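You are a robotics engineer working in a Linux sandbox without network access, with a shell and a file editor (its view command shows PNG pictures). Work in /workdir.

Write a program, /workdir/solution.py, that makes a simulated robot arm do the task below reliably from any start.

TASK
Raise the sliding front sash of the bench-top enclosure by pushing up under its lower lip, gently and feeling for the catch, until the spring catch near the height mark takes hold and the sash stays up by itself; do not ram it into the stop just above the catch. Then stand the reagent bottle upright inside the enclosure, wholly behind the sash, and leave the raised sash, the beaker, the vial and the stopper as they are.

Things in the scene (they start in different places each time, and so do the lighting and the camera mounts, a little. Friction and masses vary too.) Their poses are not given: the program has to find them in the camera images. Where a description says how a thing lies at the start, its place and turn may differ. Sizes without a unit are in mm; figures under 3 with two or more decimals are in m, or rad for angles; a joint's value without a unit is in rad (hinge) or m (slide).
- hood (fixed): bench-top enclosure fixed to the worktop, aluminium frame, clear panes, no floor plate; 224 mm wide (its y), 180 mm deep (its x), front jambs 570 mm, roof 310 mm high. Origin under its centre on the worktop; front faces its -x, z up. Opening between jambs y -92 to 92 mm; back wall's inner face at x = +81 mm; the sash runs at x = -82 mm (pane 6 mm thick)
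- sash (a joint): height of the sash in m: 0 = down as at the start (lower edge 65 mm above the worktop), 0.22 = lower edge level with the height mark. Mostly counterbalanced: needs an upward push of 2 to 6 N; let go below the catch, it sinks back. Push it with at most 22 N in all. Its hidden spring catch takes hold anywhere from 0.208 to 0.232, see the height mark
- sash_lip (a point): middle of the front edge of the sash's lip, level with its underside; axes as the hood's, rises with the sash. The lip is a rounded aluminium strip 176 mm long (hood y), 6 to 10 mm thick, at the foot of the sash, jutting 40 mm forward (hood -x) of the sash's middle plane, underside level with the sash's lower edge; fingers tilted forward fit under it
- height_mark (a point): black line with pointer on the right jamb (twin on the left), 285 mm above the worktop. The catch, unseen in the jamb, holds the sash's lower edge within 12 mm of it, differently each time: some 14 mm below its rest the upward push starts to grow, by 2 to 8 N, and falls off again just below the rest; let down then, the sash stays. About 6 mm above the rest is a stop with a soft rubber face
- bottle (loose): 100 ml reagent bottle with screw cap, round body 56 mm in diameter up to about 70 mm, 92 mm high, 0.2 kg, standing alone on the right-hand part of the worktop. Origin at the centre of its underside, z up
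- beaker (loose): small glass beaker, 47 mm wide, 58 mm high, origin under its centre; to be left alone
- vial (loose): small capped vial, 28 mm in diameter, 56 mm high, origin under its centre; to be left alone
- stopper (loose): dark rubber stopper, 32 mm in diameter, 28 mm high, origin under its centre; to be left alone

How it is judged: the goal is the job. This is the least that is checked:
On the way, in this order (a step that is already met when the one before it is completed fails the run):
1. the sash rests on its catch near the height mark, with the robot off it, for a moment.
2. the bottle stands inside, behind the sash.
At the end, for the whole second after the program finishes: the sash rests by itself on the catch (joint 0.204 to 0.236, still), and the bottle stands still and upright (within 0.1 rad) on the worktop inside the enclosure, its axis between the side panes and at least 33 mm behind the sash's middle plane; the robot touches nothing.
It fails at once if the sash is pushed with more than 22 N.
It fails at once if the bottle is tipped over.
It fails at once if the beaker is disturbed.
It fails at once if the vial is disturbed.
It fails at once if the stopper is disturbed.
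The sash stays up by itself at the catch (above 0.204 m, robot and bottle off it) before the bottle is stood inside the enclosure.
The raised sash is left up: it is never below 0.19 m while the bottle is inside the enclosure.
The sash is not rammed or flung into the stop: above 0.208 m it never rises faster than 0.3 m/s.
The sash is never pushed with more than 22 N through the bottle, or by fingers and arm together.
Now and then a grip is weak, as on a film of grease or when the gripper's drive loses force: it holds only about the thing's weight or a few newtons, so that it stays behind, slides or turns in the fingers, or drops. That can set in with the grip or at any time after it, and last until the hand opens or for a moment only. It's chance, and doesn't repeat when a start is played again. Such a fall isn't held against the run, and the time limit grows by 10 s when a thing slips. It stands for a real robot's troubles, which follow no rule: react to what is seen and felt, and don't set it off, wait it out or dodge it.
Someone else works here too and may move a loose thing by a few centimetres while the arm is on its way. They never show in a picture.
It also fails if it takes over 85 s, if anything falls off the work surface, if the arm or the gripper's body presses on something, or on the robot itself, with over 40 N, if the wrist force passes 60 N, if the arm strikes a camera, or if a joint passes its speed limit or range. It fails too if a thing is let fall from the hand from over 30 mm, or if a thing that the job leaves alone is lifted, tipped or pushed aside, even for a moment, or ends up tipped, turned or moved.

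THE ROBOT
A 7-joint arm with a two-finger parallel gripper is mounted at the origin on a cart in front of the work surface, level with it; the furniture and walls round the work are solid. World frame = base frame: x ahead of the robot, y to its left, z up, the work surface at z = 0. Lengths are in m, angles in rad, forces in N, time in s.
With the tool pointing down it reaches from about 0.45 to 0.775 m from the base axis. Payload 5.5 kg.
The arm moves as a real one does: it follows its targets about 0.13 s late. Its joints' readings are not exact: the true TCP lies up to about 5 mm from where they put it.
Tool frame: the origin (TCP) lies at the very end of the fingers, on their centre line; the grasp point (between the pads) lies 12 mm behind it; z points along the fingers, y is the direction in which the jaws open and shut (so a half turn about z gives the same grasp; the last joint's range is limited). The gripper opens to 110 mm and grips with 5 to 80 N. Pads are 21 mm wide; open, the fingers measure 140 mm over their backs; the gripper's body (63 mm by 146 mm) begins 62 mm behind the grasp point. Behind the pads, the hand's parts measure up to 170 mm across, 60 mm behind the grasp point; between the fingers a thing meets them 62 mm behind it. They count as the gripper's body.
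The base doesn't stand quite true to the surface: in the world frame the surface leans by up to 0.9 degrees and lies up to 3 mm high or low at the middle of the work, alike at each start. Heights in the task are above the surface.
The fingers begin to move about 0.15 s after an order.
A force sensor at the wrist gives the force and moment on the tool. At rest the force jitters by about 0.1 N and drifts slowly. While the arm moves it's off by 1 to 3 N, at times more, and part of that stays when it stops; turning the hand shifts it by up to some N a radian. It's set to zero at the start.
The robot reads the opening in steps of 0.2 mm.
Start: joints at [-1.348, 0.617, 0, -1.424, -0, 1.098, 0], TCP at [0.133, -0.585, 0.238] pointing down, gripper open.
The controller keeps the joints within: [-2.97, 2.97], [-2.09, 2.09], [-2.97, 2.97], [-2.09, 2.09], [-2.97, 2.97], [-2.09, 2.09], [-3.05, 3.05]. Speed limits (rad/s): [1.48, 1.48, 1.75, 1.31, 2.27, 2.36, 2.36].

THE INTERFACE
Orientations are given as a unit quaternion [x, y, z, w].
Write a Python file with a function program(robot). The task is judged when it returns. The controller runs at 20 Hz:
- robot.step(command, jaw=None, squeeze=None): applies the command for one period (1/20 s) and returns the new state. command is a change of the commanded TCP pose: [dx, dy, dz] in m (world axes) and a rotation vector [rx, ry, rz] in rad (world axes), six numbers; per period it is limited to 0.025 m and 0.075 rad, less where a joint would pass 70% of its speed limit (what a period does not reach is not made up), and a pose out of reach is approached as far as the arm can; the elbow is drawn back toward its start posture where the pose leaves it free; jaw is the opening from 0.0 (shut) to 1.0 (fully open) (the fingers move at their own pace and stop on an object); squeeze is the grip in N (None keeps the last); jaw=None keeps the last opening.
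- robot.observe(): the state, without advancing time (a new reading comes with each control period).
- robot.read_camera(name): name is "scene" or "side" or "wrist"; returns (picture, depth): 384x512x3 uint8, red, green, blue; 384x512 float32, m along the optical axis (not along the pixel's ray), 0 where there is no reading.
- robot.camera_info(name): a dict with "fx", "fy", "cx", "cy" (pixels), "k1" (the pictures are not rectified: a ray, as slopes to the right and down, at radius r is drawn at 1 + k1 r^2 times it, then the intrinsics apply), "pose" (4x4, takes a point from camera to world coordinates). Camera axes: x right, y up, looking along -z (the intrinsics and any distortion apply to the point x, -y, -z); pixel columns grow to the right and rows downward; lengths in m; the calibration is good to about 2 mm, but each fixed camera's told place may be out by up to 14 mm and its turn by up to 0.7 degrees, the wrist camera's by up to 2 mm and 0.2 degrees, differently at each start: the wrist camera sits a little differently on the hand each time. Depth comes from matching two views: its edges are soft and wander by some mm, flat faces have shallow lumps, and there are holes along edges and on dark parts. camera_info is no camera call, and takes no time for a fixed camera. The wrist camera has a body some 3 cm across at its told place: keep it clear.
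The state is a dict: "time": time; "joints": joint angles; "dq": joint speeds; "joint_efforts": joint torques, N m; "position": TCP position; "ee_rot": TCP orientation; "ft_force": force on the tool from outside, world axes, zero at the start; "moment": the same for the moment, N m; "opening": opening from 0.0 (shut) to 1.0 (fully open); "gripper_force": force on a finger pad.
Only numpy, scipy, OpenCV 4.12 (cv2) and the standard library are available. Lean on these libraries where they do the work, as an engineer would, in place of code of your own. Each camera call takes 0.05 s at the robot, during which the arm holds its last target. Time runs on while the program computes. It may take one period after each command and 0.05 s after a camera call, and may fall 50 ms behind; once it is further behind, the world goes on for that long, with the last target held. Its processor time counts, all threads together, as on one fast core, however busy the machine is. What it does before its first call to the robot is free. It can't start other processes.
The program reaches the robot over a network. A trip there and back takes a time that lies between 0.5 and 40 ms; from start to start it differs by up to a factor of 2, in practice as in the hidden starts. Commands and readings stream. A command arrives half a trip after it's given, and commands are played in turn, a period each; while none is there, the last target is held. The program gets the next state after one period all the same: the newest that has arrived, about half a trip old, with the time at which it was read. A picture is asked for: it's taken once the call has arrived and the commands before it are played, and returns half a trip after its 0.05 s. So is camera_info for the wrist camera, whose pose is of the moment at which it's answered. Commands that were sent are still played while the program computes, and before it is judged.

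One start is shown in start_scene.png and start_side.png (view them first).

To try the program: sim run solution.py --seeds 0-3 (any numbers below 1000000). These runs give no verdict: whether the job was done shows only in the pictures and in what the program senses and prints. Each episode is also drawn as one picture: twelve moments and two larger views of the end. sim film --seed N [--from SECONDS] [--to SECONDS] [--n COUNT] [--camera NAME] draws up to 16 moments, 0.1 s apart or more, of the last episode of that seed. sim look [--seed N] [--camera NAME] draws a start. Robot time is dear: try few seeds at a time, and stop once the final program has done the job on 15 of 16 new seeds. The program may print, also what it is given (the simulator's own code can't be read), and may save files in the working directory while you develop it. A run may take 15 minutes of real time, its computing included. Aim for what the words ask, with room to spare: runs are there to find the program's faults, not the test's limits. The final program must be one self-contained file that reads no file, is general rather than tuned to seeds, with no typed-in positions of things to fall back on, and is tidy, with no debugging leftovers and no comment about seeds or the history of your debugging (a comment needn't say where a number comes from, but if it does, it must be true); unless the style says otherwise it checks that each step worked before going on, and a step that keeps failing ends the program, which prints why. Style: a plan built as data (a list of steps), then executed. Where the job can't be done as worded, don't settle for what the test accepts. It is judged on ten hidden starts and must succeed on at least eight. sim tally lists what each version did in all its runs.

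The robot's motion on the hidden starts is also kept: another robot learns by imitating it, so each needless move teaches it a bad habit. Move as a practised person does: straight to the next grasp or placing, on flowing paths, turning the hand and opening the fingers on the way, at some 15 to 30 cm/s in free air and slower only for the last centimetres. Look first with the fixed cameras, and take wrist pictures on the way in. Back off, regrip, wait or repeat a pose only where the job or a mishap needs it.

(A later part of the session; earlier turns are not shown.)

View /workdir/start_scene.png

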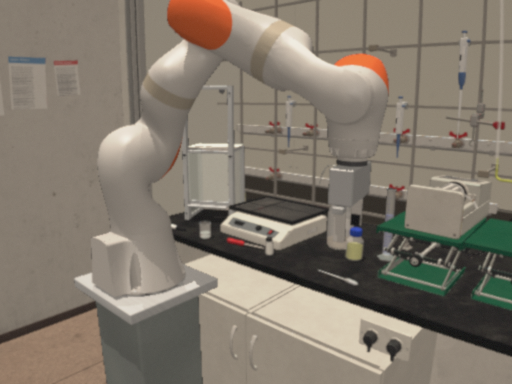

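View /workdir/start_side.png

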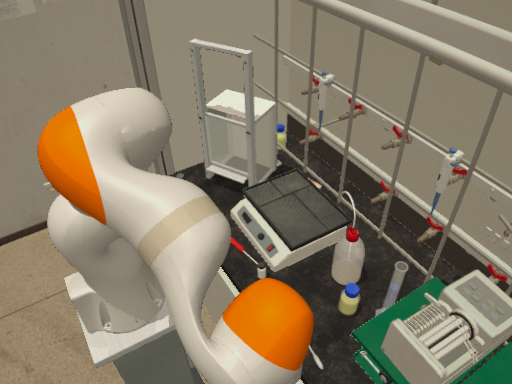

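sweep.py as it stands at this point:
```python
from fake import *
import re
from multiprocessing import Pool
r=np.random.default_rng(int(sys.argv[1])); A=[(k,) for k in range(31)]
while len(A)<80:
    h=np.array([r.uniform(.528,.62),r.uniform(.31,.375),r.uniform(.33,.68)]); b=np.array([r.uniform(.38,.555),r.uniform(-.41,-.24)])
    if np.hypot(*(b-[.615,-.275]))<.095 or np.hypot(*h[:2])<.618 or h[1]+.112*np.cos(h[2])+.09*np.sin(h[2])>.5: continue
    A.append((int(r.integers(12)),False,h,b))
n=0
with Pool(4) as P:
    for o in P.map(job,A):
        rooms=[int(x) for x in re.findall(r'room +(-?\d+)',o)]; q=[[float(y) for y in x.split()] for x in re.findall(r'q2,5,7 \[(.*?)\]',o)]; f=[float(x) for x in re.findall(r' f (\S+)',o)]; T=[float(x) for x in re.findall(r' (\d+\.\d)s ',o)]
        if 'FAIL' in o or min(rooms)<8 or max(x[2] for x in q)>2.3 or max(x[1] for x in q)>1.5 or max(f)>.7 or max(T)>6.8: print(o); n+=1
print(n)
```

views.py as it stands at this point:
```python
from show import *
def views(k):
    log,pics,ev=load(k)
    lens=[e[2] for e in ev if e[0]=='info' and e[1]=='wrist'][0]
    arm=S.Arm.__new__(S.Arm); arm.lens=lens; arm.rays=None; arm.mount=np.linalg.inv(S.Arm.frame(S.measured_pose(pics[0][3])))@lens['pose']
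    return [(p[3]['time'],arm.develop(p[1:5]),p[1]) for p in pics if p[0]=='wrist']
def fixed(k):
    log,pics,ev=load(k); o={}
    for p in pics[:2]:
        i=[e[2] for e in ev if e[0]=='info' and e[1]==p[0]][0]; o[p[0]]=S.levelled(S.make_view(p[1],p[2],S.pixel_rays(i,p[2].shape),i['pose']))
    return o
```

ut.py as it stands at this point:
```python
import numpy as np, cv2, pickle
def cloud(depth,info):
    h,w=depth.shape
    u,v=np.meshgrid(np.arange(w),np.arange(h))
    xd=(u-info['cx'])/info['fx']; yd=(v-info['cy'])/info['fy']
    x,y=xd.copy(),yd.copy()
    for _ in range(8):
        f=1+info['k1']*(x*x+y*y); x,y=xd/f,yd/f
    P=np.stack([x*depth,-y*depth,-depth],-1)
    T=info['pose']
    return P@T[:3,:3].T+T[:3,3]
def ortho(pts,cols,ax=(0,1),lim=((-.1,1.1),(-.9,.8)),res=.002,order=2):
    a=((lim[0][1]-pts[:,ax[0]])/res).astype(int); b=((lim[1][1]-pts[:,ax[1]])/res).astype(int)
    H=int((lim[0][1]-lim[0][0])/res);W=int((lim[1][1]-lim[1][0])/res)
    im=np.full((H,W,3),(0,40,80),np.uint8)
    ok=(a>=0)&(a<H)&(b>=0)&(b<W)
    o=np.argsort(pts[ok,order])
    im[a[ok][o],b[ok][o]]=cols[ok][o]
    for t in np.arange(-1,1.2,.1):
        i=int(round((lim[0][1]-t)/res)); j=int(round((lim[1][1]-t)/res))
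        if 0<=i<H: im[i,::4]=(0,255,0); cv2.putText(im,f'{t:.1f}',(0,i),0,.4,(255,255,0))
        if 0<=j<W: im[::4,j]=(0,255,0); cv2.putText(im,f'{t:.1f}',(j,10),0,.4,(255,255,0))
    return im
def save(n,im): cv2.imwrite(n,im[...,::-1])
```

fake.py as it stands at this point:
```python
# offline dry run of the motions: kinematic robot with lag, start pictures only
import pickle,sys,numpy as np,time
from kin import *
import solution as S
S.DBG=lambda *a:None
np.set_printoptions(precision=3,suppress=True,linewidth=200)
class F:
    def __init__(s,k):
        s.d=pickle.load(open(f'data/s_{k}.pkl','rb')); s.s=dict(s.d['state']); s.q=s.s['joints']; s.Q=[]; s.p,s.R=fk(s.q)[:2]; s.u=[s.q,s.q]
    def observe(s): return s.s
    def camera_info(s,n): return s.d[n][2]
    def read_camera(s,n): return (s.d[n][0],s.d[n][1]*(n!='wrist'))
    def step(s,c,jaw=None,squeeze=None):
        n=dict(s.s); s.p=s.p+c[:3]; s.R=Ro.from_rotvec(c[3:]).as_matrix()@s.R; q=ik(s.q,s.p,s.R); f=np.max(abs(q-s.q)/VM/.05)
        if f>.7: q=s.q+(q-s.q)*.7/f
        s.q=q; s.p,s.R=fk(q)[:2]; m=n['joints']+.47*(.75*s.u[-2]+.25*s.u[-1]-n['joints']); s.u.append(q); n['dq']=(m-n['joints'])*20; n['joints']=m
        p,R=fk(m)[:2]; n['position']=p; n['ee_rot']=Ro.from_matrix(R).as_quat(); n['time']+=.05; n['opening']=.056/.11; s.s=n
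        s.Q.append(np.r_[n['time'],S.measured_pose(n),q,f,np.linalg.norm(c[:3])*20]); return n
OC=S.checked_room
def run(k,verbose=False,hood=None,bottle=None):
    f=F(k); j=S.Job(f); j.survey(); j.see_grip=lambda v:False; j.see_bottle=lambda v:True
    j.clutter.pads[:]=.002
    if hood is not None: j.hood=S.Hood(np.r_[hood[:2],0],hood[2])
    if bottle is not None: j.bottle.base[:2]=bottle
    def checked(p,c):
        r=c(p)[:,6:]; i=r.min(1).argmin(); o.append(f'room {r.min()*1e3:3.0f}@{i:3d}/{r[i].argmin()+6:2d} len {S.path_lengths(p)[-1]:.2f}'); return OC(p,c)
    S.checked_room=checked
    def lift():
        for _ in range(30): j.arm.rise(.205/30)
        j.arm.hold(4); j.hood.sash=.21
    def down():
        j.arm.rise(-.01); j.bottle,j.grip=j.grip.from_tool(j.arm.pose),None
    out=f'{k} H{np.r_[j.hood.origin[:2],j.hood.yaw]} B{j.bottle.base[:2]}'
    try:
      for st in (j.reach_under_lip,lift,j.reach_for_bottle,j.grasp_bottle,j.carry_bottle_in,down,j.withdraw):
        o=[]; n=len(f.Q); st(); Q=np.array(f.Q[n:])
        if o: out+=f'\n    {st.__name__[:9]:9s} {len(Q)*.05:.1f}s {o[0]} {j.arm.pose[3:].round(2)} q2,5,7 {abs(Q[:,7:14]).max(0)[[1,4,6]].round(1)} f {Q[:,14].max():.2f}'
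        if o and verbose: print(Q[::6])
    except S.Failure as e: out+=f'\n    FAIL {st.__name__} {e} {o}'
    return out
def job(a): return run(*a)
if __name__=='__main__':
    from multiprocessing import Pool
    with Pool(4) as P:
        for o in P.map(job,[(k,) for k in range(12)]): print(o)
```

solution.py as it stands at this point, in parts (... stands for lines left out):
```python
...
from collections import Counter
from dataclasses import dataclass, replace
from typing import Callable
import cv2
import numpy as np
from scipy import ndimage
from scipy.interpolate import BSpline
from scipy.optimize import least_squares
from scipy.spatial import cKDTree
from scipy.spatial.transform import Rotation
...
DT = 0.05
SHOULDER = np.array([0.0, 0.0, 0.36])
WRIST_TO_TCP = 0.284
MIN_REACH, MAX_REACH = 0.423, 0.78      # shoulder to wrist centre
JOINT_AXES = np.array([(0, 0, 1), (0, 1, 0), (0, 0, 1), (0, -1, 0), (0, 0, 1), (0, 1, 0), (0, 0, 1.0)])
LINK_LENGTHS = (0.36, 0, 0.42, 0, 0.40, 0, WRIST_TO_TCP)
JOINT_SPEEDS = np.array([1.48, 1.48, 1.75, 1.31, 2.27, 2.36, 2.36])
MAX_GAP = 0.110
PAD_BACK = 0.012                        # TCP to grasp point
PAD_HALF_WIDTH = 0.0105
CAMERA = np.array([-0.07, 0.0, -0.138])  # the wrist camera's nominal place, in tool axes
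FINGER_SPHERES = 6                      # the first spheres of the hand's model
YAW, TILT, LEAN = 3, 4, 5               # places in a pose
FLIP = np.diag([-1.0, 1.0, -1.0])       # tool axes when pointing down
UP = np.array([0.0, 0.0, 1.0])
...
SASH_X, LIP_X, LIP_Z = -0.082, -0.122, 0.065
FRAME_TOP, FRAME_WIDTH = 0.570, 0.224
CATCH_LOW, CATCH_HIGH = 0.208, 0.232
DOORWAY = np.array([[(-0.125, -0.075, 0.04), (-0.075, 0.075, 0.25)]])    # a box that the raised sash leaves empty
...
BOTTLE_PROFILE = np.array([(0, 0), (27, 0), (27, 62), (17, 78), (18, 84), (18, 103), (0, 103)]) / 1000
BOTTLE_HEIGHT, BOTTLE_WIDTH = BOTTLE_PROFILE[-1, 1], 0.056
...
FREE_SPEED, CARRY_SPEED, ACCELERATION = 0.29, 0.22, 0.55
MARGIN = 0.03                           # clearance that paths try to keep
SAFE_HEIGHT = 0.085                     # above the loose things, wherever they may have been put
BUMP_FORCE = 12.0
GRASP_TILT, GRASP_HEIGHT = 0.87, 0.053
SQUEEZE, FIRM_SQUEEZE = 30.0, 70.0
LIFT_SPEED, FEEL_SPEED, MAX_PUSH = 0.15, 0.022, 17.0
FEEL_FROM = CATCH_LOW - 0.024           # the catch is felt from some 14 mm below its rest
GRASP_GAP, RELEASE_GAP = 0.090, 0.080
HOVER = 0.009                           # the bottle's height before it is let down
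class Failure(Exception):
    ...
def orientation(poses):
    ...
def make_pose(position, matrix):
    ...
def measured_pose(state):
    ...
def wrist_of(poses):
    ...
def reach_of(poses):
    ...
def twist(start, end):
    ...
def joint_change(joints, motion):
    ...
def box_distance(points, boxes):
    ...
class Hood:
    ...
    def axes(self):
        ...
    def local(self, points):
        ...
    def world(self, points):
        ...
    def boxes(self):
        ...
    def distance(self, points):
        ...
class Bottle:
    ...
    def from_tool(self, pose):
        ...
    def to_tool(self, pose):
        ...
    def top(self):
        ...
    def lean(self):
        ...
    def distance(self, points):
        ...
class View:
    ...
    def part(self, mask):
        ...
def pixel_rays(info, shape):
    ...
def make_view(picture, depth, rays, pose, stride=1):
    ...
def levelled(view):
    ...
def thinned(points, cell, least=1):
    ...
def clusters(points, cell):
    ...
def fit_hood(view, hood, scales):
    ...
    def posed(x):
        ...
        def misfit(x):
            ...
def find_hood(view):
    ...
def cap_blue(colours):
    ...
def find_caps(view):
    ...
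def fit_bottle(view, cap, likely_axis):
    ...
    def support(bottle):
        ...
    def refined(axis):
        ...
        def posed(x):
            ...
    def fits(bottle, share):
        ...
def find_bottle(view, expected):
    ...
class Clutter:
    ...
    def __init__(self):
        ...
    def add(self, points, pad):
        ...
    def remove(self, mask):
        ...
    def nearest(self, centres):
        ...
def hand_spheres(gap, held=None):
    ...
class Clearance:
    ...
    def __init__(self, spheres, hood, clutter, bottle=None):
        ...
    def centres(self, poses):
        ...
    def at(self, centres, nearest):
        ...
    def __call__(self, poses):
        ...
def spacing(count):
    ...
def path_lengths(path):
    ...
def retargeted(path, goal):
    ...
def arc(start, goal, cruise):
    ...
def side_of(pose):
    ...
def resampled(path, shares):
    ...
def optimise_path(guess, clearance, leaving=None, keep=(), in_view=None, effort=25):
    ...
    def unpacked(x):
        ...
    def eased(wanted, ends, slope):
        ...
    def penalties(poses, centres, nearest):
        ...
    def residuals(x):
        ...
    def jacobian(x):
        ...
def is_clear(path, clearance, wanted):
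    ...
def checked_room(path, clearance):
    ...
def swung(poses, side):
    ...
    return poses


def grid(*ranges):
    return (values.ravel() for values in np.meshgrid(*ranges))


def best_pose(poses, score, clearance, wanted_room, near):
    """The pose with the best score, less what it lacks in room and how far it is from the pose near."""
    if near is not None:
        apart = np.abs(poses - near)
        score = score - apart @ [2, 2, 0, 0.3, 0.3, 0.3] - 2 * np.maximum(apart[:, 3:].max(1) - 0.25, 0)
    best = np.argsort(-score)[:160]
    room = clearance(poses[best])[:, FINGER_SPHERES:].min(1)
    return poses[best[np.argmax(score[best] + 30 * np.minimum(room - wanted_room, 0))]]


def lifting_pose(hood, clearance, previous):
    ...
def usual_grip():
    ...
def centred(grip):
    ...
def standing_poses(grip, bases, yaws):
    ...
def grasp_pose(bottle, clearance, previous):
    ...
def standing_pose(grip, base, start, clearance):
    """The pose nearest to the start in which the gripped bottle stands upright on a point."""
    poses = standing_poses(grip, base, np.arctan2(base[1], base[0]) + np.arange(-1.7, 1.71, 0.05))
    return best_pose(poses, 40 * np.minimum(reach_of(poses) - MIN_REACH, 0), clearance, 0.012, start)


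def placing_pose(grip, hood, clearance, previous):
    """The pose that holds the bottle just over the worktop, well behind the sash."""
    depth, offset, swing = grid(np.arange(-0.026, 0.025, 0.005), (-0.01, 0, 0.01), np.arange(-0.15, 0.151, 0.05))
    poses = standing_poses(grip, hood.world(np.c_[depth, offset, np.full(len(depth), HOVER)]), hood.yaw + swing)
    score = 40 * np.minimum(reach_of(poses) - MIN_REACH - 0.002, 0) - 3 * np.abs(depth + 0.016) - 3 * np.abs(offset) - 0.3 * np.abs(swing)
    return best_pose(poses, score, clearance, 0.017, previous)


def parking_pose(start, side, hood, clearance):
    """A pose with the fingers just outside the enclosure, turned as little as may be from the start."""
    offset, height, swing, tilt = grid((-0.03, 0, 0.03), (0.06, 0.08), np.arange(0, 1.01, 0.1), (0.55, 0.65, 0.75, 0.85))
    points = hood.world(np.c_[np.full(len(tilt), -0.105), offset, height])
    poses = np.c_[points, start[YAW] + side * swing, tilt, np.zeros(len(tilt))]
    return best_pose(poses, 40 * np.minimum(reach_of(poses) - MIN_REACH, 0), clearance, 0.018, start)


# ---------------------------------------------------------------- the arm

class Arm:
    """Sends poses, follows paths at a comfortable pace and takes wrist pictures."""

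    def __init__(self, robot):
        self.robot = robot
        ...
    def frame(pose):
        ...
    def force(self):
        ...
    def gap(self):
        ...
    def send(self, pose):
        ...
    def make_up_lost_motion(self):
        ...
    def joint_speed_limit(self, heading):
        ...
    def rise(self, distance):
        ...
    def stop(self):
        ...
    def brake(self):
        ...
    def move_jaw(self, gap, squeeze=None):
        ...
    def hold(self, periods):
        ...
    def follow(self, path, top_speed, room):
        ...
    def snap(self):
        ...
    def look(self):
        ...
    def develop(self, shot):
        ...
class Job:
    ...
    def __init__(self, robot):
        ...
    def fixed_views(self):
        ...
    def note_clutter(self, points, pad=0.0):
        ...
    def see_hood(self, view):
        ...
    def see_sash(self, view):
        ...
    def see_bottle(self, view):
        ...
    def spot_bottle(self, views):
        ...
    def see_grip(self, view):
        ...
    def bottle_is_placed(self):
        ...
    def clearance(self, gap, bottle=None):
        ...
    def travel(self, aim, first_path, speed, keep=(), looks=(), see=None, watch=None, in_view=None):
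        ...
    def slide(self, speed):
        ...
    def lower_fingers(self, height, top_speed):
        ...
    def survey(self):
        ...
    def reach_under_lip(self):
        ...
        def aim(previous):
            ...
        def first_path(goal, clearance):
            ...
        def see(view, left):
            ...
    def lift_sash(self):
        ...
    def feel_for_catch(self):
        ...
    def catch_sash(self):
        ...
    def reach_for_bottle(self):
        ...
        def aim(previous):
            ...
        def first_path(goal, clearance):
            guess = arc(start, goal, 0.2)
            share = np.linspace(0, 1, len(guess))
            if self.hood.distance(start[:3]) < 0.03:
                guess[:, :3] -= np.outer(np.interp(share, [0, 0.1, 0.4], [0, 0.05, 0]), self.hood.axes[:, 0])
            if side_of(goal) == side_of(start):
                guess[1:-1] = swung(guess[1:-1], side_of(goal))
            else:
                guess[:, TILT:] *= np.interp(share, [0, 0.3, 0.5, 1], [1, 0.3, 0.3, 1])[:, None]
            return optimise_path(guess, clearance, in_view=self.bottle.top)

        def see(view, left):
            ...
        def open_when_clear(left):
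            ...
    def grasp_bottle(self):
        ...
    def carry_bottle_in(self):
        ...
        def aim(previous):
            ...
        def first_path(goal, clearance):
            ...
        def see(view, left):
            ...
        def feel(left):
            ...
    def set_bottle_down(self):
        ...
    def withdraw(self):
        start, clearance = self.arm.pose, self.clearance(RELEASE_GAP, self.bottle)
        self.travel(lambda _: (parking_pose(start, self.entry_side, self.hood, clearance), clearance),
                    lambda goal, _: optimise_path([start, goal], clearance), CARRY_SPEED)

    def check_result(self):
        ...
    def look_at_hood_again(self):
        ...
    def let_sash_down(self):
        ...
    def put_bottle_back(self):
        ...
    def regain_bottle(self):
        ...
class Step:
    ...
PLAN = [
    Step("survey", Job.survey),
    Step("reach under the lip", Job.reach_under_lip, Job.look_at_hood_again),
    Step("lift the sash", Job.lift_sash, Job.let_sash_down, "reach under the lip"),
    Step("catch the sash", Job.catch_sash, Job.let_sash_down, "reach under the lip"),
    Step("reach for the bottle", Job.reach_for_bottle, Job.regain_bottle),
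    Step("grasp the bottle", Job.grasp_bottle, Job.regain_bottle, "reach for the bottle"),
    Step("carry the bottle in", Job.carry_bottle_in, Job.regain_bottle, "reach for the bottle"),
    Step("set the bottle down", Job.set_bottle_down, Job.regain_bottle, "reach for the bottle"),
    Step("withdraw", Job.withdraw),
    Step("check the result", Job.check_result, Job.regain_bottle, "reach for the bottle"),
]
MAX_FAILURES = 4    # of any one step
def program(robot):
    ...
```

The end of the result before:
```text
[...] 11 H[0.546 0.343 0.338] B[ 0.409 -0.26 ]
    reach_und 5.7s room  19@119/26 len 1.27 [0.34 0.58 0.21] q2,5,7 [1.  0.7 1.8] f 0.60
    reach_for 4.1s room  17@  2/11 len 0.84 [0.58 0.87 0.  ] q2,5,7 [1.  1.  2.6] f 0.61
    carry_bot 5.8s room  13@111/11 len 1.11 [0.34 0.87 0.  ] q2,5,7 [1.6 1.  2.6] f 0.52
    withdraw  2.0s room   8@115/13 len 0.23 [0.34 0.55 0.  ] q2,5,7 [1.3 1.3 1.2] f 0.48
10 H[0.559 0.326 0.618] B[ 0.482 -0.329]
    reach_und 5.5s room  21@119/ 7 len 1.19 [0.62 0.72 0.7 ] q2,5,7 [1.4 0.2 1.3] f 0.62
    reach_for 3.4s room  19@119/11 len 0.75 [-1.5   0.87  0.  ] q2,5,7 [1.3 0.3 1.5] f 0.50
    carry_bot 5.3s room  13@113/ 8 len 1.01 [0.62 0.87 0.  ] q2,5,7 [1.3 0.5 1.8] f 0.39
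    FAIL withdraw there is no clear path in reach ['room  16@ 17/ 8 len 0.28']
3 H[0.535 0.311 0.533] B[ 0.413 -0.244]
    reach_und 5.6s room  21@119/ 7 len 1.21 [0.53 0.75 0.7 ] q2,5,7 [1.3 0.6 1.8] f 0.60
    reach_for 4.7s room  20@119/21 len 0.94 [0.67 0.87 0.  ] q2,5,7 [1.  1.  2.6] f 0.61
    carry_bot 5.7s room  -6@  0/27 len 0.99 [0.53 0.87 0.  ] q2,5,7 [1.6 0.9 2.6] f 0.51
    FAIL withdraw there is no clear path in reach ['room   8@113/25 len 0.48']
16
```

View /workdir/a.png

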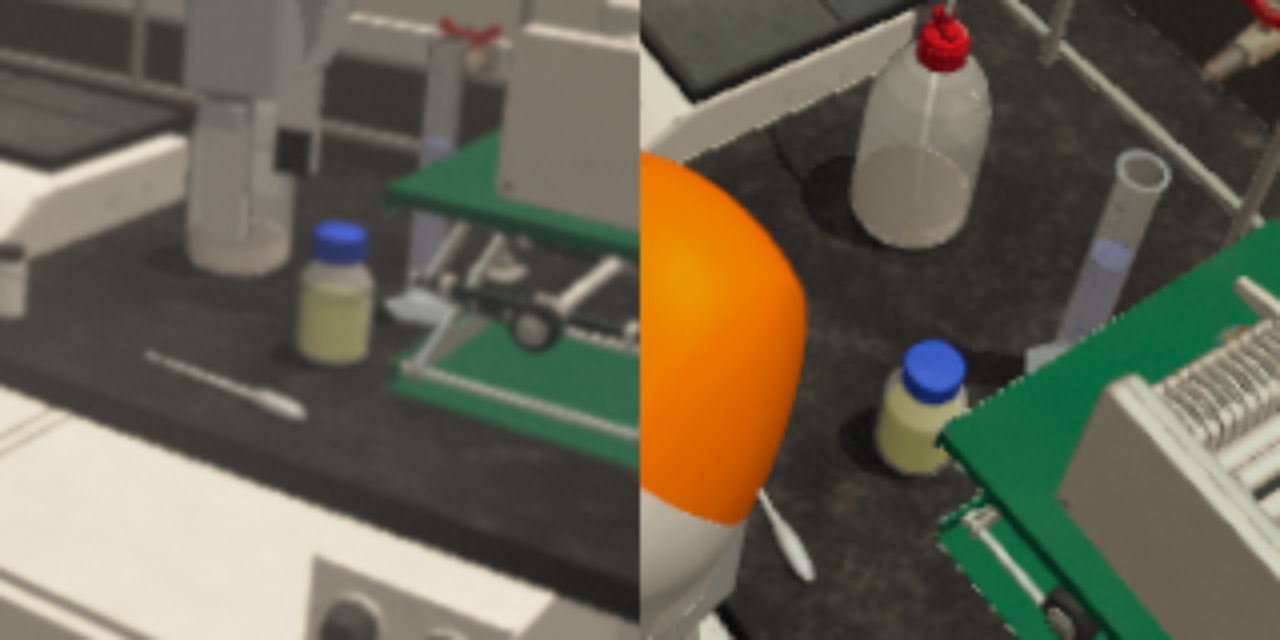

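```bash
cd /workdir; python3 - <<'E'
s=open('base.py').read()
a=s.index('def parking_pose'); b=s.index('# ---------------------------------------------------------------- the arm')
s=s[:a]+'''def parking_pose(start, side, clearance):
    """A pose with the fingers drawn well back from the bottle, turned as little as may be from the start."""
    back, up, swing, tilt = grid((0.07, 0.085, 0.1), (0, 0.02), np.arange(0, 0.91, 0.1), np.arange(-0.3, 0.01, 0.1))
    bearing = start[YAW] + 0.6 * side * swing
    poses = start + np.c_[-back * np.cos(bearing), -back * np.sin(bearing), up, side * swing, tilt, 0 * tilt]
    score = 60 * np.minimum(reach_of(poses) - MIN_REACH, 0) + 6 * back + 2 * up - 0.5 * swing + 0.7 * tilt
    return best_pose(poses, score, clearance, 0.016, None)


'''+s[b:]
s=s.replace('''def best_pose(poses, score, clearance, wanted_room, near):
    """The pose with the best score, less what it lacks in room and how far it is from the pose near."""
    if near is not None:
        apart = np.abs(poses - near)''','''def best_pose(poses, score, clearance, wanted_room, previous):
    """The pose with the best score, less what it lacks in room and how far it is from the previous choice."""
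    if previous is not None:
        apart = np.abs(poses - previous)''')
s=s.replace("return best_pose(poses, 40 * np.minimum(reach_of(poses) - MIN_REACH, 0), clearance, 0.012, start)","score = 60 * np.minimum(reach_of(poses) - MIN_REACH, 0) - 0.3 * np.abs(poses[:, YAW] - start[YAW])\n    return best_pose(poses, score, clearance, 0.012, None)")
open('base.py','w').write(s)
s=open('job.py').read()
s=s.replace("parking_pose(start, self.entry_side, self.hood, clearance)","parking_pose(start, self.entry_side, clearance)")
s=s.replace('''            if side_of(goal) == side_of(start):
                guess[1:-1] = swung(guess[1:-1], side_of(goal))
            else:
                guess[:, TILT:] *= np.interp(share, [0, 0.3, 0.5, 1], [1, 0.3, 0.3, 1])[:, None]
            return optimise_path(guess, clearance, in_view=self.bottle.top)''','''            if side_of(goal) == side_of(start):
                guess[1:-1] = swung(guess[1:-1], side_of(goal))
            guess[1:-1] = pushed_out(guess[1:-1])
            return optimise_path(guess, clearance, keep=[TILT], in_view=self.bottle.top)''')
open('job.py','w').write(s)
s=open('base.py').read()
s=s.replace('''def grid(''','''def pushed_out(poses):
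    """The poses, moved away from the base as far as the wrist needs to be in reach."""
    wrists = wrist_of(poses)[:, :2]
    radius = np.linalg.norm(wrists, axis=1, keepdims=True)
    return np.c_[poses[:, :2] + wrists / radius * np.maximum(MIN_REACH - radius, 0), poses[:, 2:]]


def grid(''')
open('base.py','w').write(s)
s=open('fake.py').read()
s=s.replace("len {S.path_lengths(p)[-1]:.2f}')","len {S.path_lengths(p)[-1]:.2f} fin {c(p)[:,:6].min()*1e3:.0f}@{c(p)[:,:6].min(1).argmin()} re {S.reach_of(p).min():.3f}'); verbose and print(np.c_[p,c(p).min(1),c(p).argmin(1)][::6])").replace("        if o and verbose: print(Q[::6])\n","")
open('fake.py','w').write(s)
E
sed -i 's/range(31)/range(32)/; s/len(A)<80/len(A)<100/' sweep.py; cat base.py job.py > solution.py; OMP_NUM_THREADS=1 python3 sweep.py 0
```

```text
11 H[0.533 0.337 0.35 ] B[ 0.526 -0.364]
    reach_und 5.6s room  19@115/26 len 1.23 fin 4@119 re 0.423 [0.35 0.78 0.56] q2,5,7 [1.2 0.7 2. ] f 0.60
    FAIL reach_for_bottle there is no clear path in reach ['room -33@ 48/22 len 2.10 fin -12@47 re 0.415']
14 H[0.562 0.373 0.41 ] B[ 0.429 -0.25 ]
    reach_und 5.8s room  25@ 88/11 len 1.30 fin 3@119 re 0.423 [0.41 0.64 0.07] q2,5,7 [1.  0.3 1.4] f 0.59
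    reach_for 4.6s room  20@119/21 len 0.86 fin 6@0 re 0.423 [0.57 0.87 0.  ] q2,5,7 [1.  1.1 2.6] f 0.60
    carry_bot 5.3s room  14@113/11 len 1.02 fin 18@103 re 0.422 [0.41 0.87 0.  ] q2,5,7 [1.4 1.1 2.6] f 0.55
    withdraw  1.2s room  17@ 22/ 8 len 0.13 fin 9@3 re 0.423 [0.41 0.57 0.  ] q2,5,7 [1.2 1.  1. ] f 0.50
16 H[0.572 0.323 0.476] B[ 0.458 -0.27 ]
    reach_und 5.5s room  18@119/26 len 1.21 fin 3@119 re 0.422 [0.48 0.67 0.42] q2,5,7 [1.2 0.3 1.4] f 0.60
    reach_for 5.4s room  18@  0/26 len 1.01 fin -2@0 re 0.422 [0.42 0.87 0.  ] q2,5,7 [0.9 1.7 1.3] f 0.75
    carry_bot 5.4s room  13@113/11 len 0.98 fin 17@102 re 0.422 [0.48 0.87 0.  ] q2,5,7 [0.9 2.  0.8] f 0.60
    withdraw  1.2s room  17@ 28/ 8 len 0.12 fin 9@4 re 0.423 [0.48 0.57 0.  ] q2,5,7 [0.9 0.3 0.2] f 0.40
18 H[0.549 0.33  0.369] B[ 0.479 -0.386]
    reach_und 5.7s room  23@119/26 len 1.25 fin 3@119 re 0.423 [0.37 0.67 0.28] q2,5,7 [1.1 0.7 1.9] f 0.60
    reach_for 3.4s room  19@119/11 len 0.79 fin 2@0 re 0.423 [-1.58  0.87  0.  ] q2,5,7 [1.3 0.5 1.6] f 0.45
    carry_bot 5.2s room  14@113/ 8 len 1.00 fin 20@103 re 0.422 [0.37 0.87 0.  ] q2,5,7 [1.3 0.4 1.9] f 0.40
    FAIL withdraw there is no clear path in reach ['room  12@119/11 len 0.25 fin -1@119 re 0.422']
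20 H[0.582 0.335 0.52 ] B[ 0.492 -0.264]
    reach_und 5.5s room  21@119/ 7 len 1.21 fin 3@119 re 0.423 [0.52 0.7  0.42] q2,5,7 [1.2 0.2 1.1] f 0.58
    reach_for 4.6s room  20@119/21 len 0.93 fin -3@0 re 0.422 [0.41 0.87 0.  ] q2,5,7 [1.  1.5 1.1] f 0.75
    carry_bot 5.0s room  14@113/11 len 0.92 fin 21@104 re 0.423 [0.52 0.87 0.  ] q2,5,7 [0.9 1.9 0.7] f 0.62
    withdraw  1.2s room  17@ 24/ 8 len 0.13 fin 9@4 re 0.423 [0.52 0.57 0.  ] q2,5,7 [0.9 0.2 0.1] f 0.37
21 H[0.53  0.321 0.364] B[ 0.491 -0.38 ]
    reach_und 5.9s room  20@ 78/25 len 1.28 fin 4@119 re 0.423 [0.36 0.75 0.42] q2,5,7 [1.2 0.8 2. ] f 0.60
    reach_for 4.2s room  12@ 54/25 len 0.89 fin -4@0 re 0.423 [-1.31  0.87  0.  ] q2,5,7 [1.2 0.7 1.5] f 0.59
    carry_bot 5.8s room  13@113/ 8 len 1.10 fin 16@105 re 0.422 [0.36 0.87 0.  ] q2,5,7 [1.3 0.3 1.9] f 0.45
    FAIL withdraw there is no clear path in reach ['room   2@119/11 len 0.30 fin -2@119 re 0.423']
22 H[0.536 0.321 0.566] B[ 0.414 -0.302]
    reach_und 5.3s room  21@119/ 7 len 1.22 fin 4@119 re 0.423 [0.57 0.75 0.7 ] q2,5,7 [1.1 1.3 2.2] f 0.58
    reach_for 3.4s room  20@119/19 len 0.77 fin -13@0 re 0.423 [-1.68  0.87  0.  ] q2,5,7 [1.2 1.  2. ] f 0.38
    carry_bot 5.2s room  12@111/ 8 len 0.97 fin 13@103 re 0.422 [0.57 0.87 0.  ] q2,5,7 [1.6 0.6 2.2] f 0.49
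    FAIL withdraw there is no clear path in reach ['room  -1@119/ 7 len 0.49 fin -19@119 re 0.422']
25 H[0.557 0.308 0.523] B[ 0.445 -0.369]
    reach_und 5.5s room  20@119/ 7 len 1.19 fin 4@119 re 0.423 [0.52 0.72 0.63] q2,5,7 [1.3 0.5 1.6] f 0.60
    reach_for 3.2s room  20@119/21 len 0.73 fin -10@0 re 0.423 [-1.59  0.87  0.  ] q2,5,7 [1.3 0.5 1.6] f 0.49
    carry_bot 5.3s room  12@113/ 8 len 0.99 fin 14@104 re 0.422 [0.52 0.87 0.  ] q2,5,7 [1.4 0.4 1.9] f 0.40
    FAIL withdraw there is no clear path in reach ['room   1@119/11 len 0.42 fin -11@119 re 0.423']
9 H[0.559 0.32  0.488] B[ 0.519 -0.371]
    reach_und 5.7s room  20@119/26 len 1.22 fin 3@119 re 0.423 [0.49 0.7  0.49] q2,5,7 [1.2 0.3 1.5] f 0.61
    reach_for 4.9s room  19@ 39/13 len 0.99 fin -5@0 re 0.422 [0.28 0.87 0.  ] q2,5,7 [1.  1.6 1.3] f 0.67
    carry_bot 5.9s room  13@113/11 len 1.10 fin 15@104 re 0.422 [0.49 0.87 0.  ] q2,5,7 [1.  2.1 0.8] f 0.59
    withdraw  1.4s room  16@ 42/ 8 len 0.16 fin 9@4 re 0.421 [0.49 0.57 0.  ] q2,5,7 [0.9 0.5 0.2] f 0.45
7 H[0.555 0.337 0.616] B[ 0.49  -0.247]
    reach_und 5.5s room  18@119/26 len 1.20 fin 4@119 re 0.423 [0.62 0.7  0.63] q2,5,7 [1.3 0.2 1.3] f 0.61
    reach_for 4.5s room  18@  0/26 len 0.92 fin -10@0 re 0.423 [0.43 0.87 0.  ] q2,5,7 [1.1 1.5 1.1] f 0.74
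    carry_bot 5.0s room  14@113/11 len 0.92 fin 18@103 re 0.422 [0.62 0.87 0.  ] q2,5,7 [0.9 2.  0.7] f 0.60
    withdraw  1.2s room  17@ 36/11 len 0.13 fin 9@4 re 0.423 [0.62 0.57 0.  ] q2,5,7 [0.9 0.  0.2] f 0.42
5 H[0.557 0.322 0.638] B[ 0.522 -0.296]
    reach_und 5.5s room  17@119/26 len 1.19 fin 4@119 re 0.423 [0.64 0.67 0.7 ] q2,5,7 [1.3 0.3 1.3] f 0.61
    reach_for 4.5s room  17@  0/26 len 0.92 fin -11@0 re 0.423 [0.38 0.87 0.  ] q2,5,7 [1.  1.5 1.2] f 0.76
    carry_bot 5.1s room  14@113/11 len 0.93 fin 18@103 re 0.422 [0.64 0.87 0.  ] q2,5,7 [1.  1.9 0.8] f 0.58
    withdraw  1.4s room  17@ 37/11 len 0.14 fin 9@4 re 0.423 [0.64 0.57 0.  ] q2,5,7 [0.9 0.2 0.2] f 0.41
2 H[0.538 0.336 0.33 ] B[ 0.51  -0.265]
    reach_und 6.0s room  22@119/26 len 1.30 fin 3@119 re 0.422 [0.33 0.64 0.21] q2,5,7 [1.1 0.7 1.9] f 0.60
    FAIL reach_for_bottle there is no clear path in reach ['room -34@ 45/22 len 1.92 fin -11@44 re 0.423']
3 H[0.567 0.338 0.535] B[ 0.401 -0.251]
    reach_und 5.5s room  21@119/ 7 len 1.21 fin 3@119 re 0.423 [0.54 0.72 0.49] q2,5,7 [1.3 0.3 1.4] f 0.60
    reach_for 3.3s room  18@114/17 len 0.74 fin -6@0 re 0.423 [-1.61  0.87  0.  ] q2,5,7 [1.3 0.3 1.7] f 0.38
    carry_bot 5.0s room  -3@  1/27 len 0.89 fin 18@102 re 0.423 [0.54 0.87 0.  ] q2,5,7 [1.3 0.4 1.8] f 0.41
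    withdraw  1.1s room  17@ 27/ 8 len 0.12 fin 9@4 re 0.423 [0.54 0.57 0.  ] q2,5,7 [1.2 0.8 1. ] f 0.49
11 H[0.546 0.343 0.338] B[ 0.409 -0.26 ]
    reach_und 5.7s room  19@119/26 len 1.27 fin 4@119 re 0.422 [0.34 0.58 0.21] q2,5,7 [1.  0.7 1.8] f 0.60
    reach_for 4.3s room  17@  0/11 len 0.91 fin 6@0 re 0.423 [0.58 0.87 0.  ] q2,5,7 [0.9 1.4 2.8] f 0.61
    carry_bot 6.0s room  13@111/11 len 1.11 fin 14@99 re 0.422 [0.34 0.87 0.  ] q2,5,7 [1.7 1.4 2.8] f 0.65
    withdraw  1.3s room  17@ 32/ 8 len 0.14 fin 9@6 re 0.423 [0.34 0.57 0.  ] q2,5,7 [1.4 1.1 1.2] f 0.45
3 H[0.535 0.311 0.533] B[ 0.413 -0.244]
    reach_und 5.6s room  21@119/ 7 len 1.21 fin 4@119 re 0.422 [0.53 0.75 0.7 ] q2,5,7 [1.3 0.6 1.8] f 0.60
    reach_for 5.7s room  14@ 41/13 len 1.18 fin -13@0 re 0.422 [0.67 0.87 0.  ] q2,5,7 [1.  1.8 1.5] f 0.79
    carry_bot 5.7s room  -6@  0/27 len 0.99 fin -8@1 re 0.422 [0.53 0.87 0.  ] q2,5,7 [1.  2.3 0.5] f 0.57
    FAIL withdraw there is no clear path in reach ['room  -1@119/ 6 len 0.47 fin -19@119 re 0.422']
4 H[0.538 0.339 0.468] B[ 0.421 -0.283]
    reach_und 5.7s room  18@119/26 len 1.25 fin 3@119 re 0.423 [0.47 0.67 0.42] q2,5,7 [1.2 0.5 1.6] f 0.61
    reach_for 3.3s room  18@  0/26 len 0.75 fin -2@0 re 0.423 [-1.89  0.87  0.  ] q2,5,7 [1.3 0.5 1.9] f 0.54
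    carry_bot 4.8s room  13@112/ 8 len 0.91 fin 16@102 re 0.422 [0.47 0.87 0.  ] q2,5,7 [1.4 0.5 2. ] f 0.47
    FAIL withdraw there is no clear path in reach ['room   3@119/11 len 0.33 fin -6@119 re 0.422']
0 H[0.532 0.323 0.661] B[ 0.408 -0.265]
    reach_und 5.6s room   8@117/26 len 1.22 fin 3@119 re 0.423 [0.66 0.56 0.7 ] q2,5,7 [1.2 0.5 1.5] f 0.61
    reach_for 3.9s room   8@  0/26 len 0.89 fin -8@0 re 0.423 [-2.13  0.87  0.  ] q2,5,7 [1.2 0.5 2. ] f 0.42
    carry_bot 5.7s room  11@110/ 8 len 1.07 fin 12@102 re 0.422 [0.66 0.87 0.  ] q2,5,7 [1.7 0.7 2.4] f 0.55
    FAIL withdraw there is no clear path in reach ['room  -7@119/22 len 0.88 fin -15@119 re 0.421']
9 H[0.564 0.34  0.618] B[ 0.499 -0.268]
    reach_und 5.4s room  20@119/ 7 len 1.20 fin 4@119 re 0.423 [0.62 0.72 0.63] q2,5,7 [1.3 0.4 1.4] f 0.60
    reach_for 4.8s room  20@119/21 len 0.94 fin -10@0 re 0.423 [0.41 0.87 0.  ] q2,5,7 [1.  1.5 1.2] f 0.76
    carry_bot 4.9s room  14@113/11 len 0.90 fin 21@103 re 0.423 [0.62 0.87 0.  ] q2,5,7 [0.9 1.9 0.7] f 0.62
    withdraw  1.3s room  16@ 23/11 len 0.14 fin 9@7 re 0.422 [0.72 0.57 0.  ] q2,5,7 [0.9 0.3 0.2] f 0.35
8 H[0.536 0.338 0.469] B[ 0.415 -0.251]
    reach_und 5.6s room  22@119/ 7 len 1.25 fin 4@119 re 0.423 [0.47 0.75 0.49] q2,5,7 [1.2 1.2 2.2] f 0.60
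    FAIL reach_for_bottle there is no clear path in reach ['room -22@ 50/22 len 1.63 fin -16@48 re 0.419']
4 H[0.537 0.31  0.443] B[ 0.553 -0.365]
    reach_und 5.7s room  21@119/ 7 len 1.23 fin 4@119 re 0.423 [0.44 0.75 0.56] q2,5,7 [1.3 0.6 1.8] f 0.61
    FAIL reach_for_bottle there is no clear path in reach ['room -39@ 43/21 len 1.49 fin -13@47 re 0.419']
9 H[0.544 0.348 0.665] B[ 0.505 -0.243]
    reach_und 5.6s room  19@119/26 len 1.21 fin 4@119 re 0.423 [0.67 0.7  0.7 ] q2,5,7 [1.4 0.2 1.3] f 0.61
    reach_for 4.5s room  19@  0/26 len 0.92 fin -12@0 re 0.423 [0.45 0.87 0.  ] q2,5,7 [1.  1.5 1.2] f 0.76
    carry_bot 5.0s room  14@113/11 len 0.92 fin 18@104 re 0.422 [0.67 0.87 0.  ] q2,5,7 [0.9 1.9 0.8] f 0.59
    withdraw  1.3s room  17@ 36/11 len 0.14 fin 9@4 re 0.423 [0.67 0.57 0.  ] q2,5,7 [0.9 0.2 0.2] f 0.41
1 H[0.546 0.314 0.601] B[ 0.524 -0.342]
    reach_und 5.6s room  17@119/26 len 1.21 fin 4@119 re 0.423 [0.6  0.67 0.7 ] q2,5,7 [1.3 0.4 1.5] f 0.61
    FAIL reach_for_bottle there is no clear path in reach ['room  17@  0/26 len 0.75 fin -11@0 re 0.423', 'room  20@ 59/ 7 len 0.27 fin -10@59 re 0.432']
22
```

```bash
cd /workdir; python3 show.py 7 13 21 | awk '$1<5.5 || ($1>13 && $1<21) || $1>27' | grep -v fit_bottle | cut -c1-170; python3 - <<'E'
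from views import *
import ut
V=views(7); log,pics,ev=load(7); print([round(v[0],1) for v in V])
ims=[]
for t,v,rgb in V:
    if 3<t<10 or 16.5<t<19.5 or t>31:
        h=S.Hood(np.array([.576,.311,0]),.54); l=h.local(v.points); m=(l[:,2]>.03)&(l[:,2]<.26)
        im=ut.ortho(l[m],np.clip(v.colours[m]*1.+80,0,255),(0,1),((-.15,.11),(-.15,.15)),.001); cv2.putText(im,str(t),(100,250),0,.5,(255,0,0)); ims.append(np.vstack([im,cv2.resize(rgb,(im.shape[1],225))]))
ims+=[ims[0]*0]*(-len(ims)%5)
ut.save('b.png',np.vstack([np.hstack(ims[i:i+5]) for i in range(0,len(ims),5)]))
E
```

View /workdir/b.png

```text
0.00 dbg cpu 0.000 ('survey',)
0.00 fit_hood cpu 0.020 (array([0.5783, 0.3202, 0.004 , 0.5279, 0.    ]), 395)
0.00 dbg cpu 0.000 ('reach under the lip',)
0.00 path cpu 0.008 len 1.108 room 0.0036@119/1 reach 0.4225 [0.4557 0.3067 0.0377 0.5279 0.752  0.56  ]
2.24 fit_hood cpu 0.000 (array([0.5783, 0.3202, 0.004 , 0.5279, 0.    ]), 0)
3.76 fit_hood cpu 0.012 (array([0.5855, 0.307 , 0.0024, 0.4502, 0.    ]), 60)
4.53 fit_hood cpu 0.013 (array([0.5756, 0.3113, 0.0022, 0.5399, 0.    ]), 320)
4.58 path cpu 0.016 len 0.084 room 0.0034@119/1 reach 0.4230 [0.4529 0.2961 0.0341 0.5399 0.696  0.56  ]
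5.38 dbg cpu 0.000 ('lift the sash',)
13.25 dbg cpu 0.000 ('grasp the bottle',)
13.60 dbg cpu 0.000 ('carry the bottle in',)
13.60 path cpu 0.016 len 0.969 room 0.0128@113/8 reach 0.4221 [ 0.5698  0.3078  0.0564  0.5399  0.87   -0.    ]
13.98 dbg cpu 0.000 ('grip', array([-0.0006, -0.0003, -0.0013]), array([ 0.02  , -0.0133, -0.0229]))
13.98 fit_hood cpu 0.000 (array([0.5756, 0.3113, 0.0022, 0.5399, 0.2197]), 0)
16.21 dbg cpu 0.000 ('grip', array([-0.0004, -0.0004, -0.0014]), array([ 0.0229, -0.0166, -0.026 ]))
16.21 fit_hood cpu 0.000 (array([0.5756, 0.3113, 0.0022, 0.5399, 0.2197]), 0)
17.68 dbg cpu 0.000 ('grip', array([-0.0006, -0.0003, -0.0012]), array([ 0.0169, -0.0111, -0.0194]))
17.68 fit_hood cpu 0.020 (array([0.5756, 0.3113, 0.0046, 0.5399, 0.2197]), 187)
17.73 path cpu 0.016 len 0.168 room 0.0063@96/8 reach 0.4224 [ 0.5702  0.307   0.0589  0.4399  0.87   -0.    ]
18.23 dbg cpu 0.000 ('FAIL', 'the hand bumped into something')
18.27 path cpu 0.016 len 0.967 room 0.0154@0/0 reach 0.4228 [ 0.514  -0.3293  0.0508 -0.077   0.87   -0.    ]
20.18 dbg cpu 0.000 ('reach for the bottle',)
20.18 dbg cpu 0.000 ('FAIL', 'there is no clear path in reach')
20.28 path cpu 0.016 len 0.551 room 0.0229@20/13 reach 0.4227 [ 0.511  -0.3353  0.0508 -0.827   0.87   -0.    ]
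27.02 dbg cpu 0.000 ('carry the bottle in',)
27.02 path cpu 0.016 len 1.254 room 0.0081@118/9 reach 0.4224 [0.5601 0.3142 0.0589 0.5899 0.87   0.    ]
27.59 dbg cpu 0.000 ('grip', array([-0.0003, -0.0007,  0.0017]), array([ 0.0175, -0.0232, -0.0198]))
27.59 fit_hood cpu 0.000 (array([0.5756, 0.3113, 0.0046, 0.5399, 0.2197]), 0)
31.12 dbg cpu 0.000 ('grip', array([-0.0003, -0.0008,  0.0019]), array([ 0.0157, -0.0267, -0.0176]))
31.12 fit_hood cpu 0.016 (array([0.5581, 0.3386, 0.0019, 0.5264, 0.2197]), 11)
32.58 dbg cpu 0.000 ('grip', array([-0.0004, -0.0006,  0.0019]), array([ 0.0142, -0.0218, -0.0161]))
32.58 fit_hood cpu 0.016 (array([0.566 , 0.3297, 0.0033, 0.5651, 0.2197]), 381)
32.63 path cpu 0.012 len 0.203 room 0.0149@102/11 reach 0.4224 [0.5602 0.3261 0.0575 0.5651 0.87   0.    ]
33.80 dbg cpu 0.000 ('grip', array([-0.0004, -0.0005,  0.0019]), array([ 0.0179, -0.0226, -0.0202]))
33.80 fit_hood cpu 0.016 (array([0.5652, 0.3299, 0.0045, 0.5516, 0.2197]), 339)
33.85 path cpu 0.008 len 0.040 room 0.0150@3/14 reach 0.4290 [0.5594 0.3263 0.0588 0.5516 0.87   0.    ]
34.35 dbg cpu 0.000 ('set the bottle down',)
35.15 dbg cpu 0.000 ('down', -0.007918685854580464, array([-1.6895, -1.342 ,  9.1542]))
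35.45 dbg cpu 0.000 ('withdraw',)
35.45 path cpu 0.012 len 0.200 room 0.0090@3/0 reach 0.4227 [0.46   0.3004 0.0645 1.0524 0.55   0.    ]
37.22 dbg cpu 0.000 ('check the result',)
37.27 dbg cpu 0.000 ('final', array([-0.0141,  0.001 ,  0.0004]))
[2.1, 3.6, 4.4, 9.5, 11.4, 12.1, 12.7, 14.0, 16.1, 17.6, 25.0, 25.3, 25.5, 26.1, 27.6, 31.0, 32.5, 33.7, 37.3]
```

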